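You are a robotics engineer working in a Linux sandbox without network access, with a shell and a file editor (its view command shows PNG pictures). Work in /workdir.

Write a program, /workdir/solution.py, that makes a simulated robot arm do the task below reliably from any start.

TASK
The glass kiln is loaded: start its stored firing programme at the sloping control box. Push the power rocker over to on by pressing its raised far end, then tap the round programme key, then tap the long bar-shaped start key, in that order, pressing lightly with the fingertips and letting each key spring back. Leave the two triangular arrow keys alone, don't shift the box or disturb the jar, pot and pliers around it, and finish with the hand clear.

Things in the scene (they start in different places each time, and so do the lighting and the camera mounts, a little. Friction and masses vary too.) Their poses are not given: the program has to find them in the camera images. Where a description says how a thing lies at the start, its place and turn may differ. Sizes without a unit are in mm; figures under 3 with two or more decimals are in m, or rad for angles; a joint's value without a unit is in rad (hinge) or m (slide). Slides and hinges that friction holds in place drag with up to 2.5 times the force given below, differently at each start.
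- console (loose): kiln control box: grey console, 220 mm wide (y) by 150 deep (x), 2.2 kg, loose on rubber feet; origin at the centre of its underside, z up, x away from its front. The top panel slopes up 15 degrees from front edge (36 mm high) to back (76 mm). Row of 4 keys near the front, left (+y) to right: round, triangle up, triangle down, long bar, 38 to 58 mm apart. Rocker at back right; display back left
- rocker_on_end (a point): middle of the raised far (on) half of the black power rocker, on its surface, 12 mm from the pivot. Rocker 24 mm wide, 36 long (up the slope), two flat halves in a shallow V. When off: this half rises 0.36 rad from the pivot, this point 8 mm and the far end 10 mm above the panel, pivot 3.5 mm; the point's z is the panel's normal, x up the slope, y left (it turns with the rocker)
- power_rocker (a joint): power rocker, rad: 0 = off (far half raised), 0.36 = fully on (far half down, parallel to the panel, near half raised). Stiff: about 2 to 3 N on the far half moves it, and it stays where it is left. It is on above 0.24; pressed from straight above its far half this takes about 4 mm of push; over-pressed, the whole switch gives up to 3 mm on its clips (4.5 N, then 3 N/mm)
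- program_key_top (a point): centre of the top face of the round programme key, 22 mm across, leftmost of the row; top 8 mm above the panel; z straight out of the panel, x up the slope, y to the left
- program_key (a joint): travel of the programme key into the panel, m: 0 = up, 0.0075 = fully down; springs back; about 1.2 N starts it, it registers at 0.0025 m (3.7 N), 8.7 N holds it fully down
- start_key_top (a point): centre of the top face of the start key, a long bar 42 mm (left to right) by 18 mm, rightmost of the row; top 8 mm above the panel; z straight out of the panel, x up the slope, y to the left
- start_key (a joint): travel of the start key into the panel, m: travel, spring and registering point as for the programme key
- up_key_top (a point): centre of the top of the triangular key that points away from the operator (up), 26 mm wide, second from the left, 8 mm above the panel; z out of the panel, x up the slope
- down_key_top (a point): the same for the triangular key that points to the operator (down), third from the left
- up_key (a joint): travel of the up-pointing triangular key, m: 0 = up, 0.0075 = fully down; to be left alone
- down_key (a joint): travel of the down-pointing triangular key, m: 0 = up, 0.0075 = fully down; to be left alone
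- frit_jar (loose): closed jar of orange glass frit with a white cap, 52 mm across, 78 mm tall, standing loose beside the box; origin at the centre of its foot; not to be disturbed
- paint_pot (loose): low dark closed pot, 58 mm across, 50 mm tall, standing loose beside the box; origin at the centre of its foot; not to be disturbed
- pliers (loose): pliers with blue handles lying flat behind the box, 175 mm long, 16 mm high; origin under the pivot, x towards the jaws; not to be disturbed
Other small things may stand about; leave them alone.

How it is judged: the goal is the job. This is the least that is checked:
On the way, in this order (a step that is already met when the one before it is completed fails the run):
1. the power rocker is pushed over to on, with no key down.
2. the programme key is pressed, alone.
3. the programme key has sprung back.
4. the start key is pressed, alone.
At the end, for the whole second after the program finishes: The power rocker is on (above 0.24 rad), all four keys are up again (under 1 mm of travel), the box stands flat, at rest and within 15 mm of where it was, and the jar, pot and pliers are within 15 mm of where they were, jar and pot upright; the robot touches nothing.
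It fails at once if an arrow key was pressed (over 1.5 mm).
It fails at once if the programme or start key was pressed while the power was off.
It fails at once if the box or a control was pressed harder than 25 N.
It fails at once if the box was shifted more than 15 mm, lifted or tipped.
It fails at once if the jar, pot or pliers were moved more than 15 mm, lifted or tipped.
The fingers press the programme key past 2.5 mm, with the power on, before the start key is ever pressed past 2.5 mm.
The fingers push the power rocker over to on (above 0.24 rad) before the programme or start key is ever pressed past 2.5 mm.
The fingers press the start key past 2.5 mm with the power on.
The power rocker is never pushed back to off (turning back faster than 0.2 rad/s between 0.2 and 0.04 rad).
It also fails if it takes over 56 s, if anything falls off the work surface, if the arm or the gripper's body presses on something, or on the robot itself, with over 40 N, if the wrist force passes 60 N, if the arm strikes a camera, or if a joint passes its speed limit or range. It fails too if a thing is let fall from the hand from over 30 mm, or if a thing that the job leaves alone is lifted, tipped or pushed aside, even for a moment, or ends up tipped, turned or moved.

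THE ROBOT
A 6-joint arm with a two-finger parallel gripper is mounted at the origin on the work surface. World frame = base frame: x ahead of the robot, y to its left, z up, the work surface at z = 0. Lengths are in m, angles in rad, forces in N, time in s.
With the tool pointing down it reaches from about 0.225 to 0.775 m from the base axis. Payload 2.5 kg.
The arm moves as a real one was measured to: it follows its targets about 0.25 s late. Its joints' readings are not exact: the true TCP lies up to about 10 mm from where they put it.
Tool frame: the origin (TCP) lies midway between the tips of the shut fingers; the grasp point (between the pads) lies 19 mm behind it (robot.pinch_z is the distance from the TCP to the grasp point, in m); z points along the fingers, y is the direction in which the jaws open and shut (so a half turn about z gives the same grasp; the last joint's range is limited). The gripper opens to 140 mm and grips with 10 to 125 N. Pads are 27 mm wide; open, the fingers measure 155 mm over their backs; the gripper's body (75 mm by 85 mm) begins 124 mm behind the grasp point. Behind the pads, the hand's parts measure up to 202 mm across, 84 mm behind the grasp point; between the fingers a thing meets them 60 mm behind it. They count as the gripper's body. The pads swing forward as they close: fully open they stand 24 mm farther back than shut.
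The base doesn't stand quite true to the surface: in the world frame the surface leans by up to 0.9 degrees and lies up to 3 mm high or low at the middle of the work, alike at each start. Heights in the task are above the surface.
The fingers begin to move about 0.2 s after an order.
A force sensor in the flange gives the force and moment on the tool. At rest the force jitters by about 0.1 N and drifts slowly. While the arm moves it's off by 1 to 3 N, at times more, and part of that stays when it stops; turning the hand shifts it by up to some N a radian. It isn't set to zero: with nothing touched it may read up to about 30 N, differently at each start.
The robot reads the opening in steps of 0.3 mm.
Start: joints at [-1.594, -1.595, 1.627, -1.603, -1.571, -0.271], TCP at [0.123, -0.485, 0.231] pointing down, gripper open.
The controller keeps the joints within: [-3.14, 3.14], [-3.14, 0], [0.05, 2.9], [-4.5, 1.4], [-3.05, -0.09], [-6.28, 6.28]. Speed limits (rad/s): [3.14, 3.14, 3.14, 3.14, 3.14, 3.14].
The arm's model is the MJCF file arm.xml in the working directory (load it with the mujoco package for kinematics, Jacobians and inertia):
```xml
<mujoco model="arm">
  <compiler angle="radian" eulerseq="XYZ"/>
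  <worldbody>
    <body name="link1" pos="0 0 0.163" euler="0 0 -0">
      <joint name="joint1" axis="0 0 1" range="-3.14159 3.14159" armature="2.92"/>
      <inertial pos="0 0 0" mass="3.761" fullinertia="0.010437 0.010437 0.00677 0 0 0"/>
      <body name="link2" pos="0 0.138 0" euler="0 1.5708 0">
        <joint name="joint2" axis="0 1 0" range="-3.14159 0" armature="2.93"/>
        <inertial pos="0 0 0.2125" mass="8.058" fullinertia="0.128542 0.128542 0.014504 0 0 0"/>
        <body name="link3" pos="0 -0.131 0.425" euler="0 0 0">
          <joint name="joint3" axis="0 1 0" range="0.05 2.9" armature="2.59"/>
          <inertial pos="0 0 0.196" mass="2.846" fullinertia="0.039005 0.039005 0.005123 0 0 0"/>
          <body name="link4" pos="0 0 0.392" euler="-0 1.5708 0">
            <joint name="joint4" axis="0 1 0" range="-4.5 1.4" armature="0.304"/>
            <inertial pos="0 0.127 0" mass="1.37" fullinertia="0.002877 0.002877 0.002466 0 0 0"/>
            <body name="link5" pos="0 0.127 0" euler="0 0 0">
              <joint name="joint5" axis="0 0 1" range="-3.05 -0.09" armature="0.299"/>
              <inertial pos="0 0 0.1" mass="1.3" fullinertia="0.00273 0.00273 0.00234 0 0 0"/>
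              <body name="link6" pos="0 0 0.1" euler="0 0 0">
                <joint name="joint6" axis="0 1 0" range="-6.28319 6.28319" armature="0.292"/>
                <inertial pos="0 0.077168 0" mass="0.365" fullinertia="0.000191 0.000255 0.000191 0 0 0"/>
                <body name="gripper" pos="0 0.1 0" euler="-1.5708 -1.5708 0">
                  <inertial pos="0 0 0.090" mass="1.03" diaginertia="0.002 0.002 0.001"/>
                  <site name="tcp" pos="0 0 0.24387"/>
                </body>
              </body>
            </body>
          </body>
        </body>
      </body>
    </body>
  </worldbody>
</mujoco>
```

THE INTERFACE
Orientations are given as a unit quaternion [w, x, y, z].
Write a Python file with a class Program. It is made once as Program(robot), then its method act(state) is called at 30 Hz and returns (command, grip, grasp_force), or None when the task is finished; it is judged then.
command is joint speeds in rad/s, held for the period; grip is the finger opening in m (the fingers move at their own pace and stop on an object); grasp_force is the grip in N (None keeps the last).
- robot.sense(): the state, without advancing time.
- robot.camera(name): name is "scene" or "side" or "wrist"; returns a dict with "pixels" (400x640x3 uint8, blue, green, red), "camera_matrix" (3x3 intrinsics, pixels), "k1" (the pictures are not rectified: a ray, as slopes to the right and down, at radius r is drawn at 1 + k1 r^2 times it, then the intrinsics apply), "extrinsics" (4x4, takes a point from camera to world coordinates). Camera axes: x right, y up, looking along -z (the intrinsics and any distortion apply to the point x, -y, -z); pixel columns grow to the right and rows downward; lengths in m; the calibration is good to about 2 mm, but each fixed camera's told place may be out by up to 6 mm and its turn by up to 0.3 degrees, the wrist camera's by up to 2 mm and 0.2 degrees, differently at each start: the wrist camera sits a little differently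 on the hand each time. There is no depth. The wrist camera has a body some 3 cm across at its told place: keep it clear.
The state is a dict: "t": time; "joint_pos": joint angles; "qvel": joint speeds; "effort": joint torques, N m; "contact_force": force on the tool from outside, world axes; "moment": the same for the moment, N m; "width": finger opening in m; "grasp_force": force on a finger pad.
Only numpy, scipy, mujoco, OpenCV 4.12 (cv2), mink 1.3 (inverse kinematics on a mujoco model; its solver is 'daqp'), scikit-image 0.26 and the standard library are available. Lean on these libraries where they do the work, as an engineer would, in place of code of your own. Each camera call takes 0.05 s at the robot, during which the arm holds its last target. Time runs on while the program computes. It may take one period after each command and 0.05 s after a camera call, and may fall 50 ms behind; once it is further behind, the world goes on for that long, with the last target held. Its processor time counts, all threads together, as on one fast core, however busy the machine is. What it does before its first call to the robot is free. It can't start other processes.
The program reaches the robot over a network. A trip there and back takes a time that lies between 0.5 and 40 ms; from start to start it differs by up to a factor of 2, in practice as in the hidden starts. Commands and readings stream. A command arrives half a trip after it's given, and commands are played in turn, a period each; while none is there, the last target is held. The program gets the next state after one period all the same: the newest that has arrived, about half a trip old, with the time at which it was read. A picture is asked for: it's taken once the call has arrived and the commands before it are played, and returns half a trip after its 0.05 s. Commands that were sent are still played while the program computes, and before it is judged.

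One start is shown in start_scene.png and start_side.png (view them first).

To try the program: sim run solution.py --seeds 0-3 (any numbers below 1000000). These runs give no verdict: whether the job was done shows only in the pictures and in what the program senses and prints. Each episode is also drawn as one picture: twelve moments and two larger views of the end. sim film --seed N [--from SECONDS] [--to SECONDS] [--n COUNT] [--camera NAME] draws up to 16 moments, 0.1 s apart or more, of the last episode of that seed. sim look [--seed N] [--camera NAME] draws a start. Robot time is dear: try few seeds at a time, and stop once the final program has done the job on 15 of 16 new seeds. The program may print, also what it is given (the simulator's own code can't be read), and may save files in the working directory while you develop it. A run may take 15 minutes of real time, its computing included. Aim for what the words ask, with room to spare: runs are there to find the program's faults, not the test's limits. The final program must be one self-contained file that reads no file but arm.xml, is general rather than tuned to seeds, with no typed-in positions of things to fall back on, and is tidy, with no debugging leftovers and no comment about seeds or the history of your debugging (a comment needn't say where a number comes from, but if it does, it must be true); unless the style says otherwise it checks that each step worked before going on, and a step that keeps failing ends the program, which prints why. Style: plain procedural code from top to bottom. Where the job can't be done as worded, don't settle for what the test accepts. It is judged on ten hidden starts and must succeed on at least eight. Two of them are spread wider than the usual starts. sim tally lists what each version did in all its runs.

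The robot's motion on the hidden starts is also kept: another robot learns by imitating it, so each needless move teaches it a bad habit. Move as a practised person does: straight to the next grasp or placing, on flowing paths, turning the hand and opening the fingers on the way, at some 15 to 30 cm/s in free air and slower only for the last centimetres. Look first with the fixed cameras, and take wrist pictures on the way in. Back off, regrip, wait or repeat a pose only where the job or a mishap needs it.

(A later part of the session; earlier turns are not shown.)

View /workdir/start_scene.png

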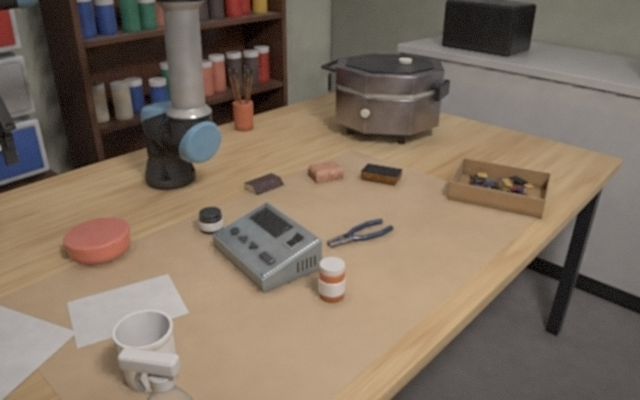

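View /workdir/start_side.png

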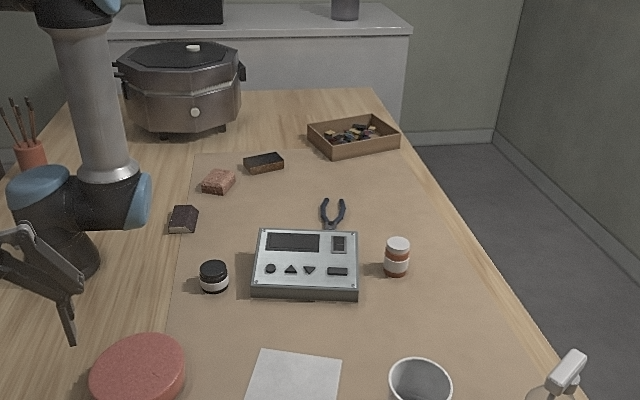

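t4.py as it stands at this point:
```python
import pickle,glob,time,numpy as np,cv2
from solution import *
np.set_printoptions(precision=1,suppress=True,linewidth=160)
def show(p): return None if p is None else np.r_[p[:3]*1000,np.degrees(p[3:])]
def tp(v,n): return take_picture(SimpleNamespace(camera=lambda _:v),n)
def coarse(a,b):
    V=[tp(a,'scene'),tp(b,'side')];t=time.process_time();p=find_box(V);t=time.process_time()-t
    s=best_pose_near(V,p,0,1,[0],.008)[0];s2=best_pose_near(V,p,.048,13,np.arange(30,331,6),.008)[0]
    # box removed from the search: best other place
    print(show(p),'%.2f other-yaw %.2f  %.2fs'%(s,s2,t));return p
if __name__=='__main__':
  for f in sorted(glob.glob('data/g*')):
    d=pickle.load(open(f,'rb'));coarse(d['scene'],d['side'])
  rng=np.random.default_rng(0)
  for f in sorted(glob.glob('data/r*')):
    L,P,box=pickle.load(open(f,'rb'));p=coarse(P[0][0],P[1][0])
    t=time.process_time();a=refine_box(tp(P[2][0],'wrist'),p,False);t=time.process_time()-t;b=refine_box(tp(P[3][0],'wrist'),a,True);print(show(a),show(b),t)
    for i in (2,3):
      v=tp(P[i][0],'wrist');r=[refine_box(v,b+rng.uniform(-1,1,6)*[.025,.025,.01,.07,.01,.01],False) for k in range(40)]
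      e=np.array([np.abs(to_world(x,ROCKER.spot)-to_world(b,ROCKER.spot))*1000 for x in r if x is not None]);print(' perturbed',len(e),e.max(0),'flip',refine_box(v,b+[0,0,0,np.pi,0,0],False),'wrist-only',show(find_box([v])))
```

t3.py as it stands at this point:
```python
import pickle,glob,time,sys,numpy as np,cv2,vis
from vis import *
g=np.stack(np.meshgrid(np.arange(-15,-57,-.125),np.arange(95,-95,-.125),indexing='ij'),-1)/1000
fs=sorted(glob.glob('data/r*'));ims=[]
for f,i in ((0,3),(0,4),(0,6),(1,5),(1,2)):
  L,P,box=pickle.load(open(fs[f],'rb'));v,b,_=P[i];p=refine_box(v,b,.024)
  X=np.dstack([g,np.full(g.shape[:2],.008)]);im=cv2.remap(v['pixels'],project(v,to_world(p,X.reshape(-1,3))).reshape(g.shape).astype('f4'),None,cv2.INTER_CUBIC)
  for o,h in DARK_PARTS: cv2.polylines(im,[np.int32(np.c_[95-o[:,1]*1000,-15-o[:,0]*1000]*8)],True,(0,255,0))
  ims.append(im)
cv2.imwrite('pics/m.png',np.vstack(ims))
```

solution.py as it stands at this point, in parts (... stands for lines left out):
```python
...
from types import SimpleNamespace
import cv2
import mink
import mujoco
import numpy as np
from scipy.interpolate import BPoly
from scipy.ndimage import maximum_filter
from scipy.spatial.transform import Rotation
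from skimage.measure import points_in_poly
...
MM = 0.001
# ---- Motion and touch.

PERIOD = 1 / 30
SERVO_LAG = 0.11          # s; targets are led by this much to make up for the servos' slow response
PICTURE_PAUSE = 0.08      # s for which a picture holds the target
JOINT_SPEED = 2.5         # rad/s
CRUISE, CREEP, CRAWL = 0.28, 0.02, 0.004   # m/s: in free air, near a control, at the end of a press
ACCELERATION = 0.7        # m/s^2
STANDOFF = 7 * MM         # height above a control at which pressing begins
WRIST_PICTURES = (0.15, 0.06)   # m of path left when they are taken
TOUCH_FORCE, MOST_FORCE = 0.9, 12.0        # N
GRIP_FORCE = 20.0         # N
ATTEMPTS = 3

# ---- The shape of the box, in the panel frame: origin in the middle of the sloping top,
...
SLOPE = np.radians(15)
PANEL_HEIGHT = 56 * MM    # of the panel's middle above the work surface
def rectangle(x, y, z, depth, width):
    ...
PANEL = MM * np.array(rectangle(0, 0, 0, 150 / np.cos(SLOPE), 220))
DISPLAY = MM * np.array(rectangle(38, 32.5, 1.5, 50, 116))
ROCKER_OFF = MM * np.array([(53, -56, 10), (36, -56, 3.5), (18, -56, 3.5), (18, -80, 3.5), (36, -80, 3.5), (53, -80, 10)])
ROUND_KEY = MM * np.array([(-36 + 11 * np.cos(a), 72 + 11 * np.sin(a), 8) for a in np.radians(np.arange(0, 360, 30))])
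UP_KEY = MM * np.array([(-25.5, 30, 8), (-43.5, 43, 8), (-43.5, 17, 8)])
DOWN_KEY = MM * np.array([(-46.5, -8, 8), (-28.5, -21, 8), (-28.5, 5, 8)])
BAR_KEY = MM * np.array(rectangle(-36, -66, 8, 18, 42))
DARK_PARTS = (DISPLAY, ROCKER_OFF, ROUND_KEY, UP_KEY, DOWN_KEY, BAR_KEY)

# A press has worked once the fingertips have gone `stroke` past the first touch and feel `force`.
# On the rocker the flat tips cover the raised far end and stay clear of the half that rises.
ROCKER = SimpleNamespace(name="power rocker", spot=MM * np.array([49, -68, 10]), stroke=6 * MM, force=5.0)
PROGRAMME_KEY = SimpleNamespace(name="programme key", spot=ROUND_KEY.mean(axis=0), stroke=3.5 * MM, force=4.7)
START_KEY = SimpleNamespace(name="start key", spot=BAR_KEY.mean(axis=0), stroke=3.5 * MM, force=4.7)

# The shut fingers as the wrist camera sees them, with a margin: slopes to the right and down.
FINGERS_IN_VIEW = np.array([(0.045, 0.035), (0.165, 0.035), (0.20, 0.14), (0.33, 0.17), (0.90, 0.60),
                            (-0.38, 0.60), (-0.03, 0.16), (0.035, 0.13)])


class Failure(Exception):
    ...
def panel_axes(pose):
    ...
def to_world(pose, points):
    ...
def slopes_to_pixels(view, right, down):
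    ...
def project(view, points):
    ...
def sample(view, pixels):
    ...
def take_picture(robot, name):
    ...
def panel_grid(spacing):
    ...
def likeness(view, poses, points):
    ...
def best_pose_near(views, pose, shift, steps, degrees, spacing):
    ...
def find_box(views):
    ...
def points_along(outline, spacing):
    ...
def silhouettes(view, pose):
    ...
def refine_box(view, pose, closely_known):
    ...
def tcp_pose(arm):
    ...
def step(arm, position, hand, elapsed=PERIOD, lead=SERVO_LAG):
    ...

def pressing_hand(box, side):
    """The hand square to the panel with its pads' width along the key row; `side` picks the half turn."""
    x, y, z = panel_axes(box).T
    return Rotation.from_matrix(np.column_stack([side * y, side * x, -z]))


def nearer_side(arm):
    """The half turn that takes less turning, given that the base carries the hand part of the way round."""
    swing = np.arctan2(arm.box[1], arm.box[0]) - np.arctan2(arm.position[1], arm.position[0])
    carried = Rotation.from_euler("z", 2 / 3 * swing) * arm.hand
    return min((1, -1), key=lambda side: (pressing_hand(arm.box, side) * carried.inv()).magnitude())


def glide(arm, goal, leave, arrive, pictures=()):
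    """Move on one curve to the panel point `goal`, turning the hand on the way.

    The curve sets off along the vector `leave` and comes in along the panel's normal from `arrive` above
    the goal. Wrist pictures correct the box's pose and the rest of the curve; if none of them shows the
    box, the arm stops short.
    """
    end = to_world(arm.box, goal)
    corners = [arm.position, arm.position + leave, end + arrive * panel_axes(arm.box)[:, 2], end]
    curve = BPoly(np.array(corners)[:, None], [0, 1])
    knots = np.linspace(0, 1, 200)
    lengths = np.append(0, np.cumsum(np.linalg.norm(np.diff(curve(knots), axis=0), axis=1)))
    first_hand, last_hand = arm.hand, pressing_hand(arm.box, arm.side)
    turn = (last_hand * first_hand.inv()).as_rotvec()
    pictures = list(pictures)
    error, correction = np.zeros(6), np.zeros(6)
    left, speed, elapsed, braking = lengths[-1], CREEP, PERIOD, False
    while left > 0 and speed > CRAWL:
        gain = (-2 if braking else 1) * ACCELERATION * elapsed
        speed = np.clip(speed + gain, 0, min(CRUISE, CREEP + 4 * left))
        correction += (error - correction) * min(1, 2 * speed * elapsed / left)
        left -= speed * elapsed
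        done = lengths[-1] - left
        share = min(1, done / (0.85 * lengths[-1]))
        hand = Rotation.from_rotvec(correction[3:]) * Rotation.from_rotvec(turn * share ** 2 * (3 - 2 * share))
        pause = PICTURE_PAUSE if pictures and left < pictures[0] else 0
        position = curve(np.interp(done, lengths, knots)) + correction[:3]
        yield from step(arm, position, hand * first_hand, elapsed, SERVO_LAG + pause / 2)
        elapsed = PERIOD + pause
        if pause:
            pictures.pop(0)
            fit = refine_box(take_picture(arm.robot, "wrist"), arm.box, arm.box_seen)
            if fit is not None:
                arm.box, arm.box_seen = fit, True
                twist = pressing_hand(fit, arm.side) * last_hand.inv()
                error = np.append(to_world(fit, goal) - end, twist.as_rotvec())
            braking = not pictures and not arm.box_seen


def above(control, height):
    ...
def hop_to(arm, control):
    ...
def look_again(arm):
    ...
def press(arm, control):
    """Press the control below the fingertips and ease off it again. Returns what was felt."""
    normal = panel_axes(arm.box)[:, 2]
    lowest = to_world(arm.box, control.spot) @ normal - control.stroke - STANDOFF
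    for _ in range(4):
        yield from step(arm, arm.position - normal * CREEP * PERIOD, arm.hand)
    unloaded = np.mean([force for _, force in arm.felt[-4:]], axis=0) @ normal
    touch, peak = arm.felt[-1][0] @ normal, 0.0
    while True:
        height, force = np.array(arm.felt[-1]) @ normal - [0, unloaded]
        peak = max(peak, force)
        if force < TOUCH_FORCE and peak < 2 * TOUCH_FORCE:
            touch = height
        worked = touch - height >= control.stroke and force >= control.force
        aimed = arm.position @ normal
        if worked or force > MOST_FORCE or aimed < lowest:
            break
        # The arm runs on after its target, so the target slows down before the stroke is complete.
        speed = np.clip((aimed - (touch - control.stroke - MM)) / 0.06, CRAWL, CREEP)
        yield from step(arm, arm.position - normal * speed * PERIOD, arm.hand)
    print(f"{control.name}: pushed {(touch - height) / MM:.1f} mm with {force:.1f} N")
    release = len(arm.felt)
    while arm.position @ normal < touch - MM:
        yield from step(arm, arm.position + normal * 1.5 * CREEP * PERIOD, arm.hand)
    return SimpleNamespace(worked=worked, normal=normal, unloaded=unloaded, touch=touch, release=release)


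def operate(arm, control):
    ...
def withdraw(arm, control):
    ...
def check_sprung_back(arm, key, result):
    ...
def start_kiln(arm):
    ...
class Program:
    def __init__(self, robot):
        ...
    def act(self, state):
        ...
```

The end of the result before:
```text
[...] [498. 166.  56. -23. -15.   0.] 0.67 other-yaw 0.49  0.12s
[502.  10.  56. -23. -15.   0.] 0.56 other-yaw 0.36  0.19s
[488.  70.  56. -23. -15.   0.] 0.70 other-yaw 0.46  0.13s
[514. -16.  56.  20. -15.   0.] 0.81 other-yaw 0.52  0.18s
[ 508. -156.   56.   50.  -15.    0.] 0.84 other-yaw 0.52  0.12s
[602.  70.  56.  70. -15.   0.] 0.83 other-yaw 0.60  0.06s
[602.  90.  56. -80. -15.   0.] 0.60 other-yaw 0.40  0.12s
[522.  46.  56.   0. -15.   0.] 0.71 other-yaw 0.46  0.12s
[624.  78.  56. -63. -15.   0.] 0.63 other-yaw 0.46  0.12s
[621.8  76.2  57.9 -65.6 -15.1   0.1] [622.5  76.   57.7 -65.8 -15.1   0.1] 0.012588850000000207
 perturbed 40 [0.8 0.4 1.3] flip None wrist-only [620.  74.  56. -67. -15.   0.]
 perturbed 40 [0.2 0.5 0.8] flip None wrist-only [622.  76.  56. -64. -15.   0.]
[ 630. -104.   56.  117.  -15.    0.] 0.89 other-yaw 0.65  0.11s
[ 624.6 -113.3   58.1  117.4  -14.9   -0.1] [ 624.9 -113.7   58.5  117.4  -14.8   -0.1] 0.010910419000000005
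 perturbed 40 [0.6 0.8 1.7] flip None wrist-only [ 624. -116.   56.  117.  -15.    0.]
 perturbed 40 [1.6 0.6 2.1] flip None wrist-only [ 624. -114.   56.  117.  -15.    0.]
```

```bash
cd /workdir; python - <<'E'
s=open('solution.py').read()
s=s.replace("ACCELERATION = 0.7 ","TURN_RATE = 1.0           # rad/s, the hand's mean over a move\nACCELERATION = 0.7 ")
s=s.replace("    pictures = list(pictures)\n","    cruise = min(CRUISE, TURN_RATE * lengths[-1] / (np.linalg.norm(turn) + 1e-6))\n    pictures = list(pictures)\n")
s=s.replace("min(CRUISE, CREEP + 4 * left)","min(cruise, CREEP + 4 * left)")
open('solution.py','w').write(s)
E
cat > logger.py <<'E'

import pickle,time
_P=Program;_tp=take_picture;_rb=refine_box;PICS=[];LOG=[]
def take_picture(r,n):
    v=_tp(r,n);PICS.append(({k:x for k,x in v.items() if k!='layers'},None,None));return v
def refine_box(v,p,c):
    f=_rb(v,p,c);print(np.r_[p[:3]*1000,np.degrees(p[3:])].round(1).tolist(),'->',None if f is None else np.r_[f[:3]*1000,np.degrees(f[3:])].round(1).tolist());return f
class Program(_P):
    def act(s,st):
        r=_P.act(s,st);LOG.append((st,s.arm.position,tcp_pose(s.arm)[0]))
        if r is None:
            take_picture(s.arm.robot,'wrist');pickle.dump((LOG,PICS,s.arm.box),open('data/s%d.pkl'%time.time_ns(),'wb'))
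        return r
E
cat solution.py logger.py > dev.py; sim run dev.py --seeds 4-9
cat > pl.py <<'E'
import pickle,glob,sys,numpy as np,cv2
from solution import *
rows=[]
for f in sorted(glob.glob('data/s*'))[-int(sys.argv[1]):]:
    L,P,box=pickle.load(open(f,'rb'));R=panel_axes(box)
    t=np.array([l[0]['t'] for l in L]);p=(np.array([l[2] for l in L])-box[:3])@R*1000;F=np.array([l[0]['contact_force'] for l in L])@R[:,2]
    F-=F[np.argmax((p[:,2]<17)&(abs(p[:,0]-49)<5)&(abs(p[:,1]+68)<5))];v=np.linalg.norm(np.gradient(p,t,axis=0),axis=1)
    im=np.full((300,1100,3),255,'u1')
    for y in range(0,300,50): cv2.line(im,(0,y),(1100,y),(220,)*3)
    for y,c in ((v*.8,(0,150,0)),(F*10,(0,0,255)),(p[:,2]*5,(255,0,0))): cv2.polylines(im,[np.int32(np.c_[t*100,250-y])],False,c,1,cv2.LINE_AA)
    rows.append(np.hstack([im,P[-1][0]['pixels'][:300,120:560]]))
cv2.imwrite('pics/m.png',np.vstack(rows))
E
python pl.py 6
```

View /workdir/pics/m.png

```text
seed 4: ran (10.5 s, 0.24 s of it while the program computed)
  peaks (forces smoothed over 0.04 s; joint_speed as a share of its limit): {'wrist_N': 6.4, 'joint_speed': 0.39}
  printed:
    [502.0, 10.0, 56.0, -23.0, -15.0, 0.0] -> None
    [502.0, 10.0, 56.0, -23.0, -15.0, 0.0] -> [505.0, -1.0, 54.4, -26.1, -15.0, -0.0]
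    power rocker: pushed 7.3 mm with 5.3 N
    programme key: pushed 4.1 mm with 4.8 N
    start key: pushed 4.1 mm with 4.8 N
    done: power on, programme and start keys tapped
seed 5: ran (10.54 s, 0.16 s of it while the program computed)
  peaks (forces smoothed over 0.04 s; joint_speed as a share of its limit): {'wrist_N': 5.87, 'joint_speed': 0.28}
  printed:
    [498.0, 166.0, 56.0, -23.0, -15.0, 0.0] -> [501.9, 157.8, 55.1, -25.5, -15.0, 0.0]
    [501.9, 157.8, 55.1, -25.5, -15.0, 0.0] -> [503.2, 157.6, 54.6, -25.7, -15.0, -0.0]
    power rocker: pushed 7.0 mm with 5.2 N
    programme key: pushed 4.0 mm with 4.7 N
    start key: pushed 3.9 mm with 4.8 N
    done: power on, programme and start keys tapped
seed 6: ran (11.02 s, 0.16 s of it while the program computed)
  peaks (forces smoothed over 0.04 s; joint_speed as a share of its limit): {'wrist_N': 5.99, 'joint_speed': 0.35}
  printed:
    [488.0, 70.0, 56.0, -23.0, -15.0, 0.0] -> [485.8, 62.3, 55.9, -24.0, -15.0, -0.0]
    [485.8, 62.3, 55.9, -24.0, -15.0, -0.0] -> [486.5, 62.6, 57.3, -24.1, -14.9, -0.0]
    power rocker: pushed 7.1 mm with 5.2 N
    programme key: pushed 4.0 mm with 4.9 N
    start key: pushed 3.8 mm with 4.8 N
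    done: power on, programme and start keys tapped
seed 7: ran (10.63 s, 0.24 s of it while the program computed)
  peaks (forces smoothed over 0.04 s; joint_speed as a share of its limit): {'wrist_N': 6.11, 'joint_speed': 0.23}
  printed:
    [514.0, -16.0, 56.0, 20.0, -15.0, 0.0] -> [515.0, -22.7, 53.9, 18.4, -15.0, -0.0]
    [515.0, -22.7, 53.9, 18.4, -15.0, -0.0] -> [515.5, -23.3, 55.0, 18.4, -15.0, -0.1]
    power rocker: pushed 7.0 mm with 5.0 N
    programme key: pushed 3.8 mm with 4.7 N
    start key: pushed 4.3 mm with 4.8 N
    done: power on, programme and start keys tapped
seed 8: ran (10.96 s)
  peaks (forces smoothed over 0.04 s; joint_speed as a share of its limit): {'wrist_N': 5.92, 'joint_speed': 0.26}
  printed:
    [602.0, 70.0, 56.0, 70.0, -15.0, 0.0] -> [600.5, 73.8, 55.1, 71.3, -14.9, -0.1]
    [600.5, 73.8, 55.1, 71.3, -14.9, -0.1] -> [599.7, 73.7, 56.0, 71.2, -14.9, -0.1]
    power rocker: pushed 7.0 mm with 5.1 N
    programme key: pushed 4.0 mm with 4.9 N
    start key: pushed 3.9 mm with 4.9 N
    done: power on, programme and start keys tapped
seed 9: ran (10.22 s, 0.09 s of it while the program computed)
  peaks (forces smoothed over 0.04 s; joint_speed as a share of its limit): {'wrist_N': 6.44, 'joint_speed': 0.23}
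  printed:
    [508.0, -156.0, 56.0, 50.0, -15.0, 0.0] -> [512.7, -165.3, 54.4, 50.7, -15.0, -0.1]
    [512.7, -165.3, 54.4, 50.7, -15.0, -0.1] -> [512.7, -166.4, 55.6, 50.6, -14.9, -0.2]
    power rocker: pushed 6.5 mm with 5.3 N
    programme key: pushed 4.1 mm with 5.0 N
    start key: pushed 4.2 mm with 4.9 N
    done: power on, programme and start keys tapped
seed 4 drawn, picture: /workdir/pics/film_21_4.png
seed 5 drawn, picture: /workdir/pics/film_21_5.png
seed 6 drawn, picture: /workdir/pics/film_21_6.png
seed 7 drawn, picture: /workdir/pics/film_21_7.png
seed 8 drawn, picture: /workdir/pics/film_21_8.png
seed 9 drawn, picture: /workdir/pics/film_21_9.png
6 run
```

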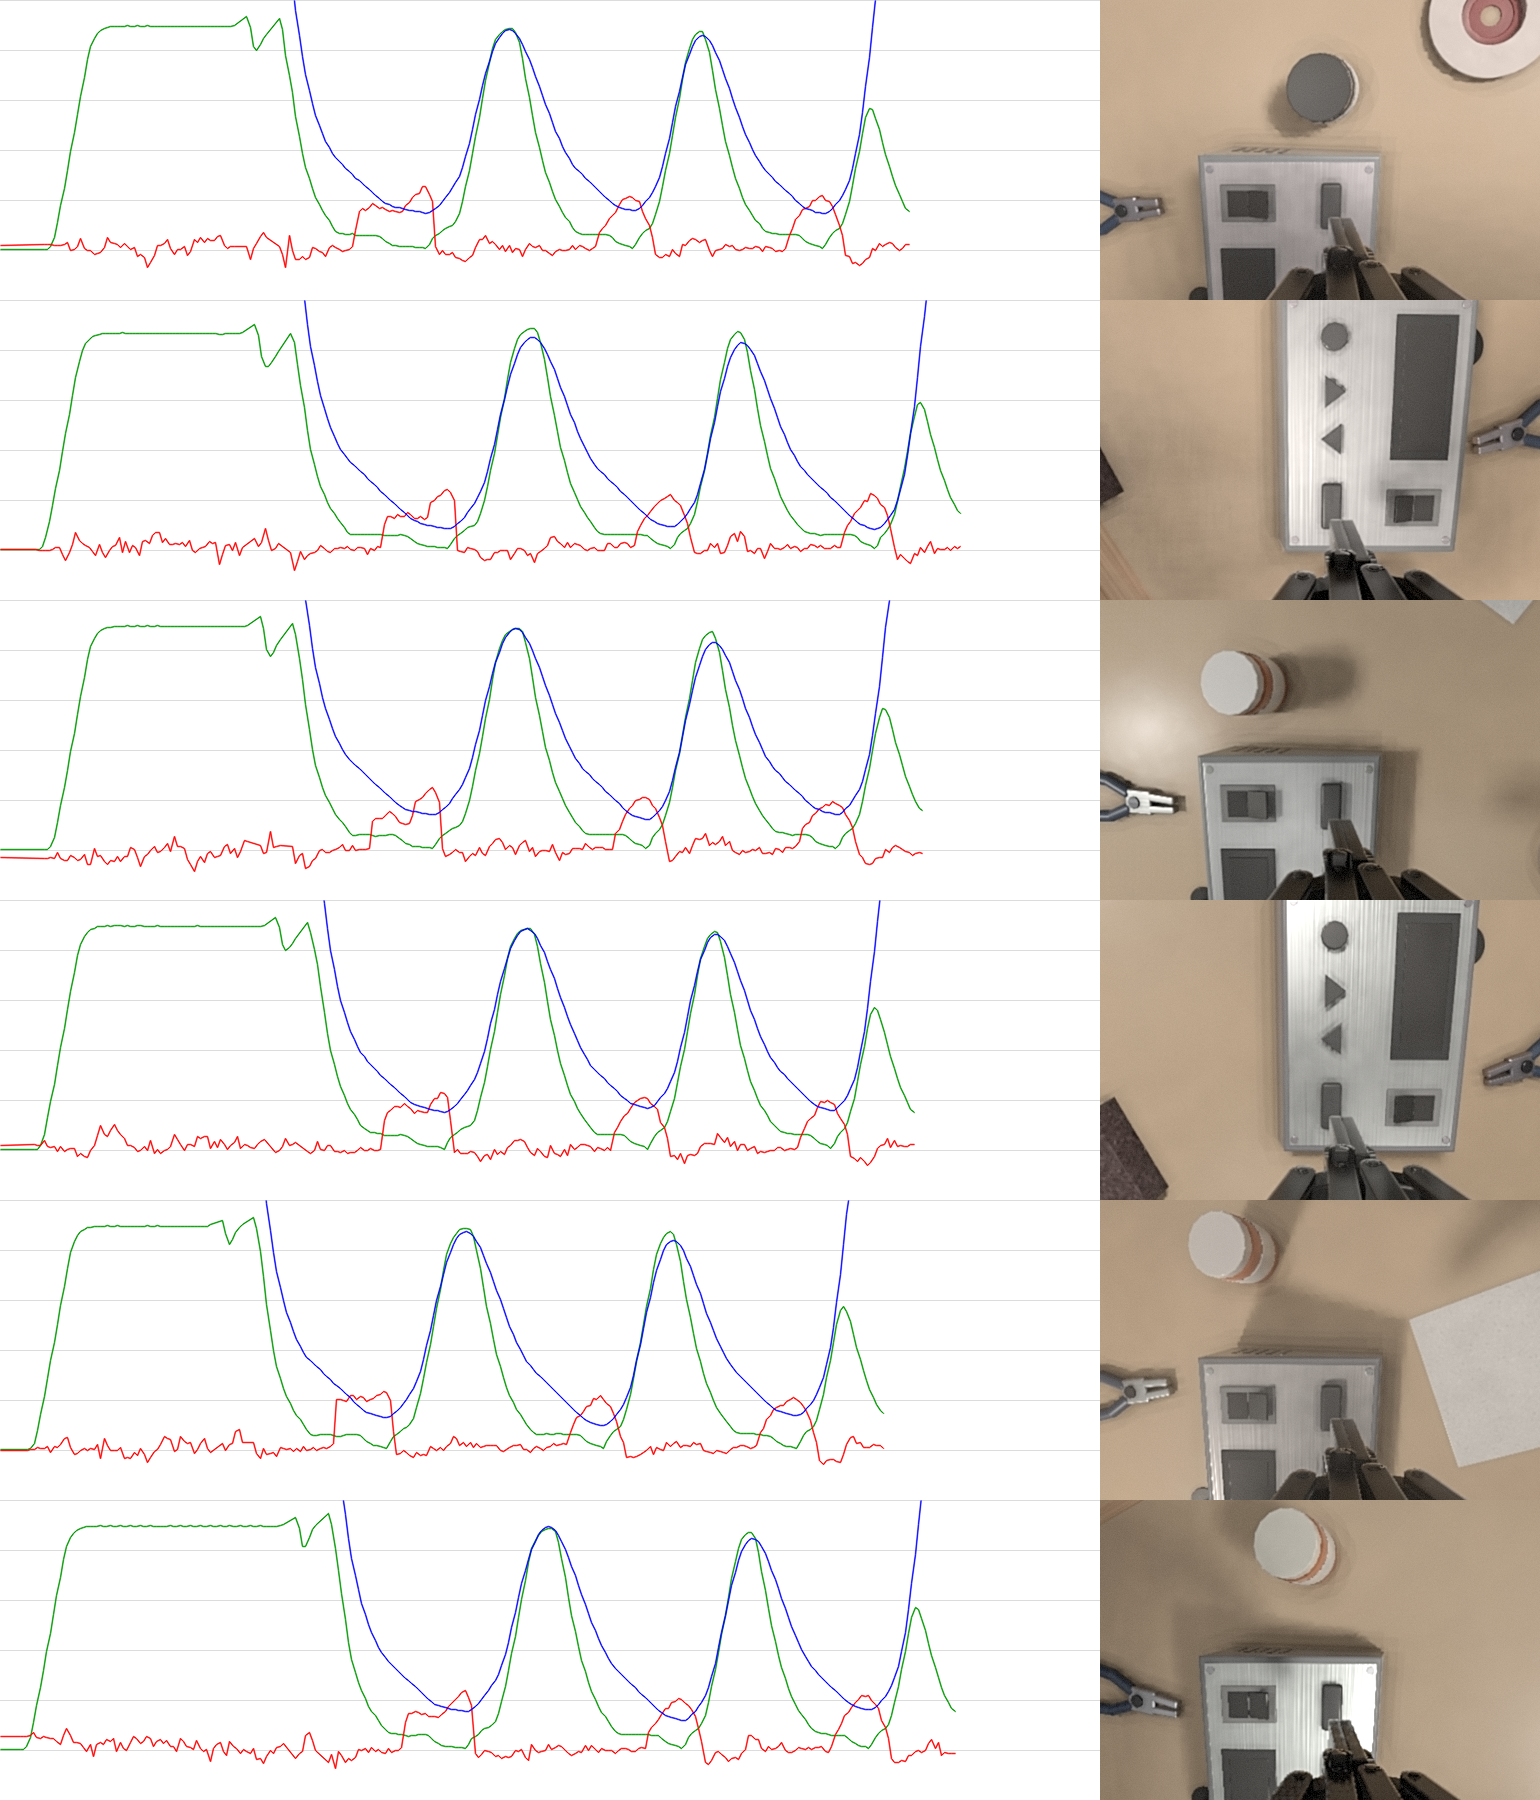

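```bash
cd /workdir; cat > t5.py <<'E'
import pickle,glob,sys,numpy as np,cv2
from solution import *
from t4 import tp,show
ims=[]
for f in sorted(glob.glob('data/s*'))[-int(sys.argv[1]):]:
    L,P,box=pickle.load(open(f,'rb'));R=panel_axes(box)
    p=(np.array([l[2] for l in L])-box[:3])@R;F=np.array([l[0]['contact_force'] for l in L])@R[:,2]
    out=[]
    for c in (ROCKER,PROGRAMME_KEY,START_KEY):
        i=np.flatnonzero((np.linalg.norm(p[:,:2]-c.spot[:2],axis=1)<.004)&(p[:,2]<c.spot[2]+.012));z=F[i[:4]].mean();j=i[np.argmax(F[i]-z>1)]
        out.append(((p[j,2]+p[j-1,2])/2-c.spot[2])*1000)
    e=refine_box(tp(P[-1][0],'wrist'),box,False)
    print(show(box),'touch',np.array(out),'last pic',None if e is None else (to_world(e,ROCKER.spot)-to_world(box,ROCKER.spot))@R*1000)
    ims.append(cv2.resize(np.vstack([P[2][0]['pixels'],P[3][0]['pixels']]),None,fx=.8,fy=.8))
cv2.imwrite('pics/m.png',np.vstack([np.hstack(ims[:3]),np.hstack(ims[3:6])]))
E
python t5.py 6
```

View /workdir/pics/m.png

View /workdir/pics/film_21_4.png

```text
[505.   -1.   54.4 -26.1 -15.   -0. ] touch [4.7 4.1 3.6] last pic [ 0.6  0.3 -0.1]
[486.5  62.6  57.3 -24.1 -14.9  -0. ] touch [1.4 0.9 0.3] last pic [ 1.1  0.2 -0.2]
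[515.5 -23.3  55.   18.4 -15.   -0.1] touch [4.  2.2 3.5] last pic [0.3 0.1 0.3]
[503.2 157.6  54.6 -25.7 -15.   -0. ] touch [4.6 4.6 4. ] last pic [0.9 0.4 0.8]
[ 512.7 -166.4   55.6   50.6  -14.9   -0.2] touch [3.1 1.1 3.1] last pic [-0.   1.5 -0.3]
[599.7  73.7  56.   71.2 -14.9  -0.1] touch [4.7 2.2 4.2] last pic [-0.4  1.   0.2]
```

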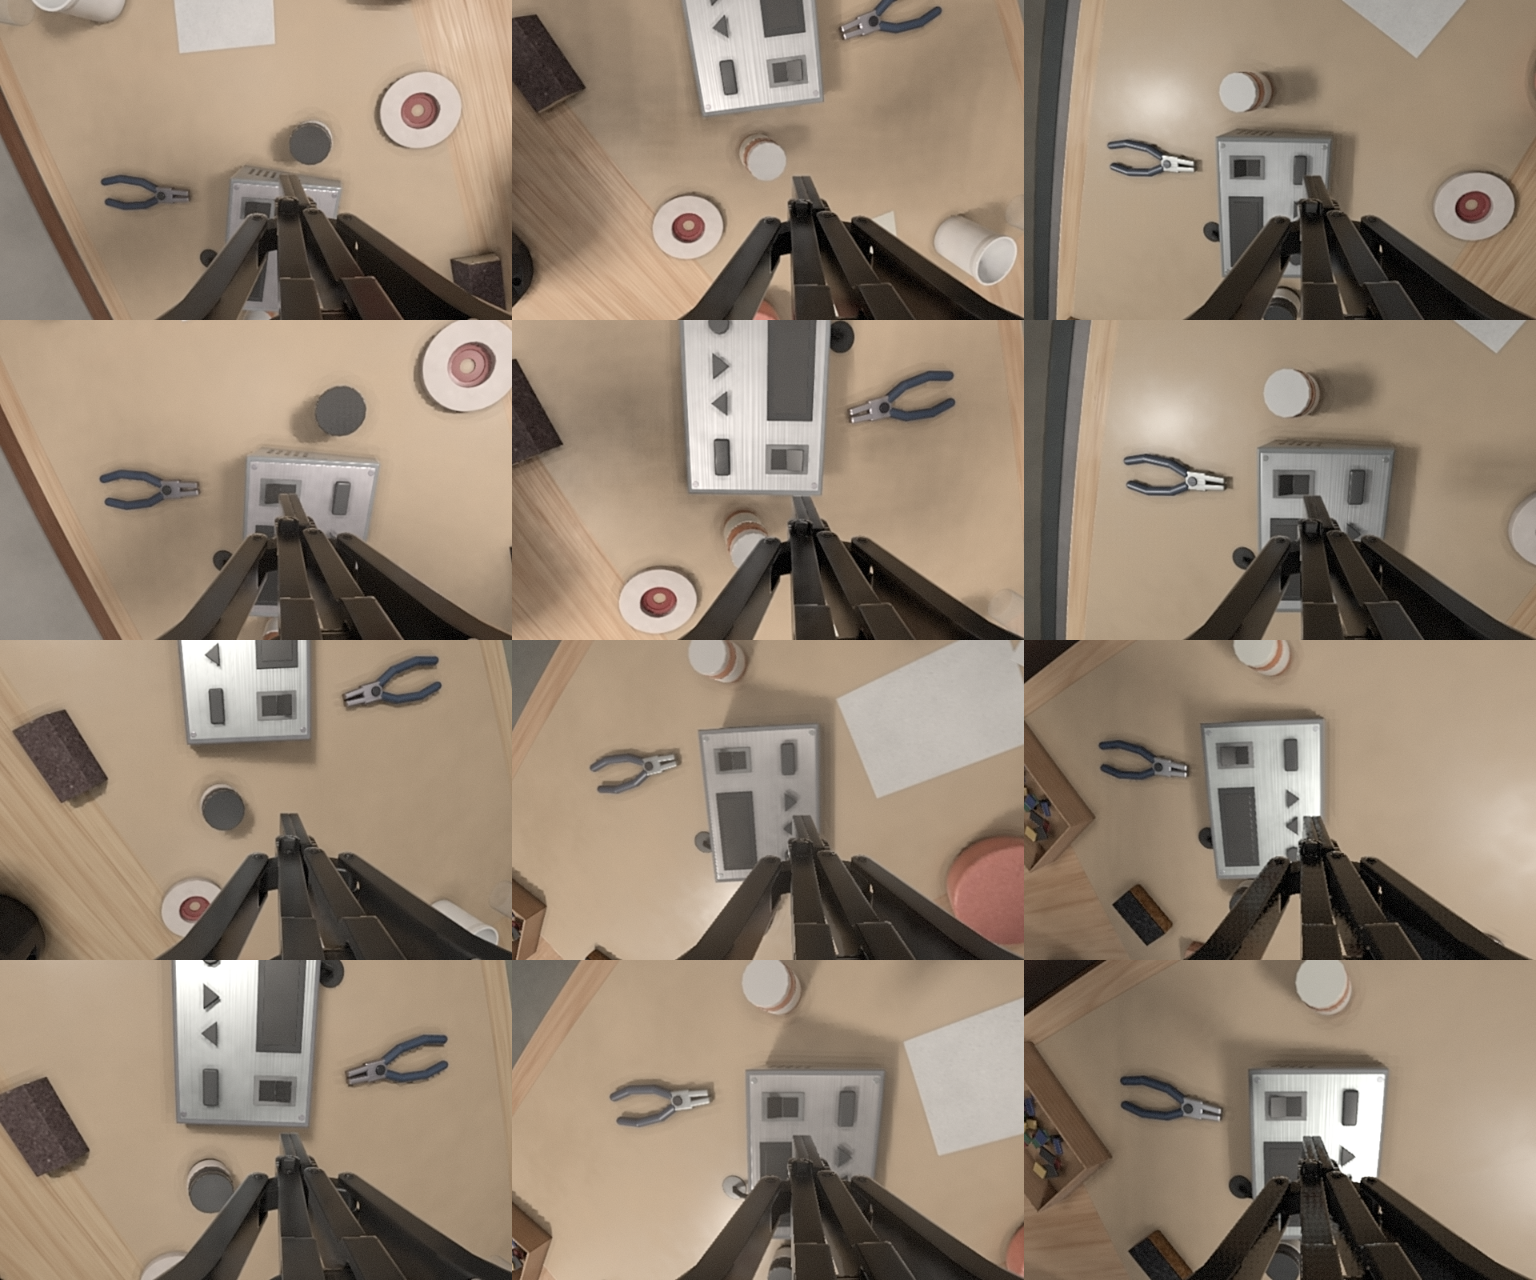

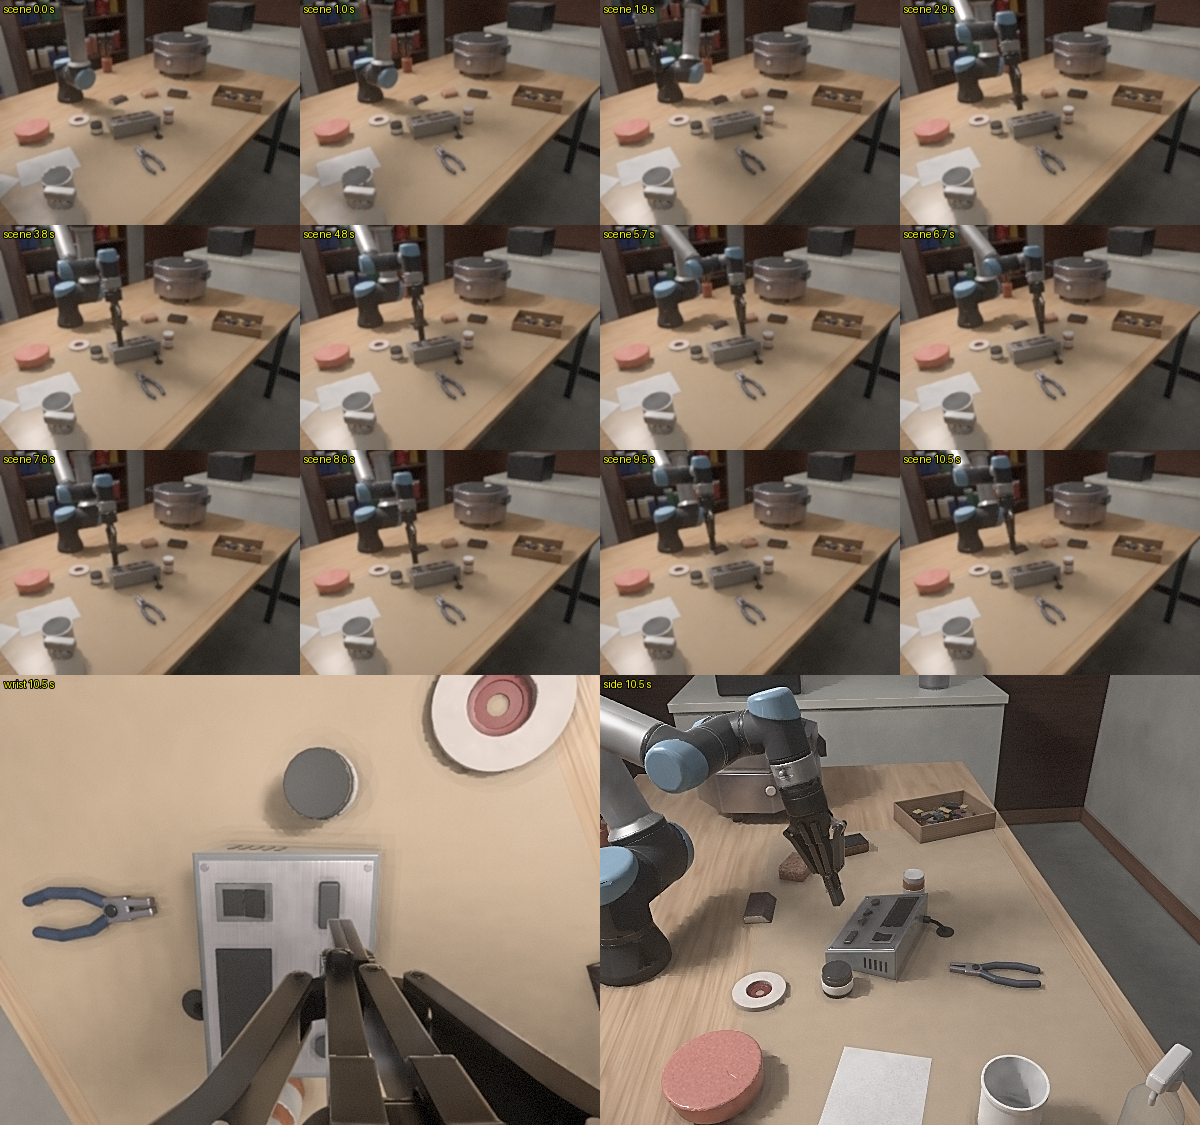

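```bash
cd /workdir; python - <<'E'
s=open('solution.py').read()
a=s.index("def nearer_side");b=s.index("def glide")
s=s[:a]+'''def base_swing(start, end):
    return np.arctan2(end[1], end[0]) - np.arctan2(start[1], start[0])


def nearer_side(arm):
    """The half turn that the wrist reaches sooner; in a near tie, the one whose fingers hide less of the panel."""
    carried = Rotation.from_euler("z", base_swing(arm.position, arm.box)) * arm.hand
    clear_view, poorer_view = ((pressing_hand(arm.box, side) * carried.inv()).magnitude() for side in (1, -1))
    return 1 if clear_view < poorer_view + 0.5 else -1


'''+s[b:]
s=s.replace("""as_rotvec()
    cruise""","""as_rotvec()
    if abs(turn[2] - base_swing(arm.position, end)) > np.pi:   # the other way round is shorter for the wrist
        turn *= 1 - 2 * np.pi / np.linalg.norm(turn)
    cruise""")
s=s.replace("TURN_RATE = 1.0","TURN_RATE = 1.2").replace("STANDOFF = 7 * MM","STANDOFF = 9 * MM").replace("stroke=6 * MM","stroke=6.7 * MM")
s=s.replace("- control.stroke - STANDOFF","- control.stroke - 6 * MM")
s=s.replace("stroke=3.5 * MM, force=4.7","stroke=3.8 * MM, force=4.8")
open('solution.py','w').write(s)
E
cat > t6.py <<'E'
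from solution import *
import itertools
np.set_printoptions(precision=2,suppress=True,linewidth=160)
q0=np.array([-1.594,-1.595,1.627,-1.603,-1.571,-0.271]);lo=np.full(6,9.);hi=-lo;V=np.zeros(6);E=0;Z=1
for x,y,yaw in itertools.product((.38,.55,.72),(-.25,0,.25),range(-180,180,30)):
    a=Program(None).arm;a.state=dict(joint_pos=q0,contact_force=np.zeros(3));a.sent=q0.copy();a.plan.update(q0);a.position,a.hand=tcp_pose(a)
    a.box=np.array([x,y,.056,np.radians(yaw),-SLOPE,0]);a.side=nearer_side(a)
    def job():
        yield from glide(a,above(ROCKER,STANDOFF),(a.box[:3]-a.position)*[.5,.5,0],.17);yield from hop_to(a,PROGRAMME_KEY);yield from hop_to(a,START_KEY);yield from withdraw(a,START_KEY)
    g=job();next(g);q=q0;e=0;v=np.zeros(6)
    try:
        while 1:
            n=a.plan.q;v=np.maximum(v,abs(n-q)*30);q=n;lo=np.minimum(lo,q);hi=np.maximum(hi,q)
            a.state=dict(joint_pos=q,contact_force=np.zeros(3));e=max(e,np.linalg.norm(tcp_pose(a)[0]-a.position))
            if np.linalg.norm(a.position[:2]-a.box[:2])>.135: Z=min(Z,a.position[2])
            g.send(a.state)
    except StopIteration: pass
    if e>.001 or v.max()>1.8: print(x,y,yaw,e,v)
    else: V=np.maximum(V,v)
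print(lo,hi,V,'lowest tip away from box',Z)
E
python t6.py
cat > fault.py <<'E'

_fb=find_box
def find_box(v):
    p=_fb(v)
    if len(v)==2: p=p+[.02,-.02,0,np.pi,0,0]
    return p
_pr=press;N=[0]
def press(arm,c):
    N[0]+=1
    if N[0]==2: c=SimpleNamespace(name='(forced miss)',spot=c.spot+[0,0,.02],stroke=c.stroke,force=c.force)
    return (yield from _pr(arm,c))
E
cat solution.py logger.py fault.py > dev2.py; sim run dev2.py --seeds 10-11
```

```text
0.38 -0.25 -30 9.890263617471943e-08 [0.88 0.52 0.41 0.73 0.21 1.8 ]
0.72 -0.25 -180 0.012103647606540667 [0.67 2.09 4.02 2.06 0.14 0.82]
0.72 -0.25 -150 0.006888872768819689 [0.69 2.36 4.58 2.18 0.18 0.54]
0.72 -0.25 90 0.00696308625657066 [0.53 1.17 2.87 1.72 0.13 0.44]
0.72 -0.25 120 0.02334340098308741 [0.54 1.69 3.38 1.65 0.11 0.73]
0.72 -0.25 150 0.025429152005943405 [0.64 1.11 2.06 1.08 0.1  1.08]
0.72 0 -180 0.005472101537697393 [0.71 1.16 2.66 1.47 0.11 0.85]
0.72 0 150 0.00938625745681799 [0.6  1.67 3.89 2.22 0.08 0.74]
0.72 0.25 -180 0.02640543419938751 [0.72 1.41 3.1  1.69 0.1  0.69]
0.72 0.25 -150 0.017145019998485788 [0.81 2.42 4.73 2.29 0.11 0.69]
0.72 0.25 -120 0.009549541869853967 [0.84 2.26 4.31 2.03 0.14 0.45]
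0.72 0.25 150 0.020132493527344638 [0.67 2.15 4.25 2.01 0.08 0.48]
[-1.59 -2.41  0.05 -2.42 -1.83 -2.41] [ 0.63 -0.33  2.58 -0.95 -1.31  1.66] [1.4  1.01 1.73 0.94 0.31 1.78] lowest tip away from box 0.17752372808080347
seed 10: ran (16.63 s, 0.17 s of it while the program computed)
  peaks (forces smoothed over 0.04 s; joint_speed as a share of its limit): {'wrist_N': 7.24, 'joint_speed': 0.52}
  printed:
    [622.0, 70.0, 56.0, 100.0, -15.0, 0.0] -> None
    [622.0, 70.0, 56.0, 100.0, -15.0, 0.0] -> None
    the box is not where the fixed cameras put it; looking again
    [600.0, 74.0, 56.0, -83.0, -15.0, 0.0] -> [598.3, 74.2, 53.6, -83.2, -15.2, 0.3]
    power rocker: pushed 6.9 mm with 5.7 N
    (forced miss): pushed 0.0 mm with 0.1 N
    [602.0, 74.0, 56.0, -84.0, -15.0, 0.0] -> [600.7, 72.1, 57.0, -83.9, -14.9, -0.1]
    programme key: pushed 4.3 mm with 5.0 N
    start key: pushed 4.2 mm with 4.8 N
    done: power on, programme and start keys tapped
seed 11: ran (15.57 s, 0.12 s of it while the program computed)
  peaks (forces smoothed over 0.04 s; joint_speed as a share of its limit): {'wrist_N': 6.06, 'joint_speed': 0.68}
  printed:
    [542.0, 26.0, 56.0, 180.0, -15.0, 0.0] -> None
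    [542.0, 26.0, 56.0, 180.0, -15.0, 0.0] -> None
    the box is not where the fixed cameras put it; looking again
    [524.0, 38.0, 56.0, 0.0, -15.0, 0.0] -> [523.5, 37.2, 54.6, -2.1, -15.4, 0.1]
    power rocker: pushed 6.8 mm with 5.6 N
    (forced miss): pushed 0.0 mm with -0.0 N
    [526.0, 36.0, 56.0, -3.0, -15.0, 0.0] -> [526.6, 37.1, 56.2, -2.4, -15.0, -0.0]
    programme key: pushed 4.0 mm with 4.8 N
    start key: pushed 4.3 mm with 4.9 N
    done: power on, programme and start keys tapped
seed 10 drawn, picture: /workdir/pics/film_23_10.png
seed 11 drawn, picture: /workdir/pics/film_23_11.png
2 run
```

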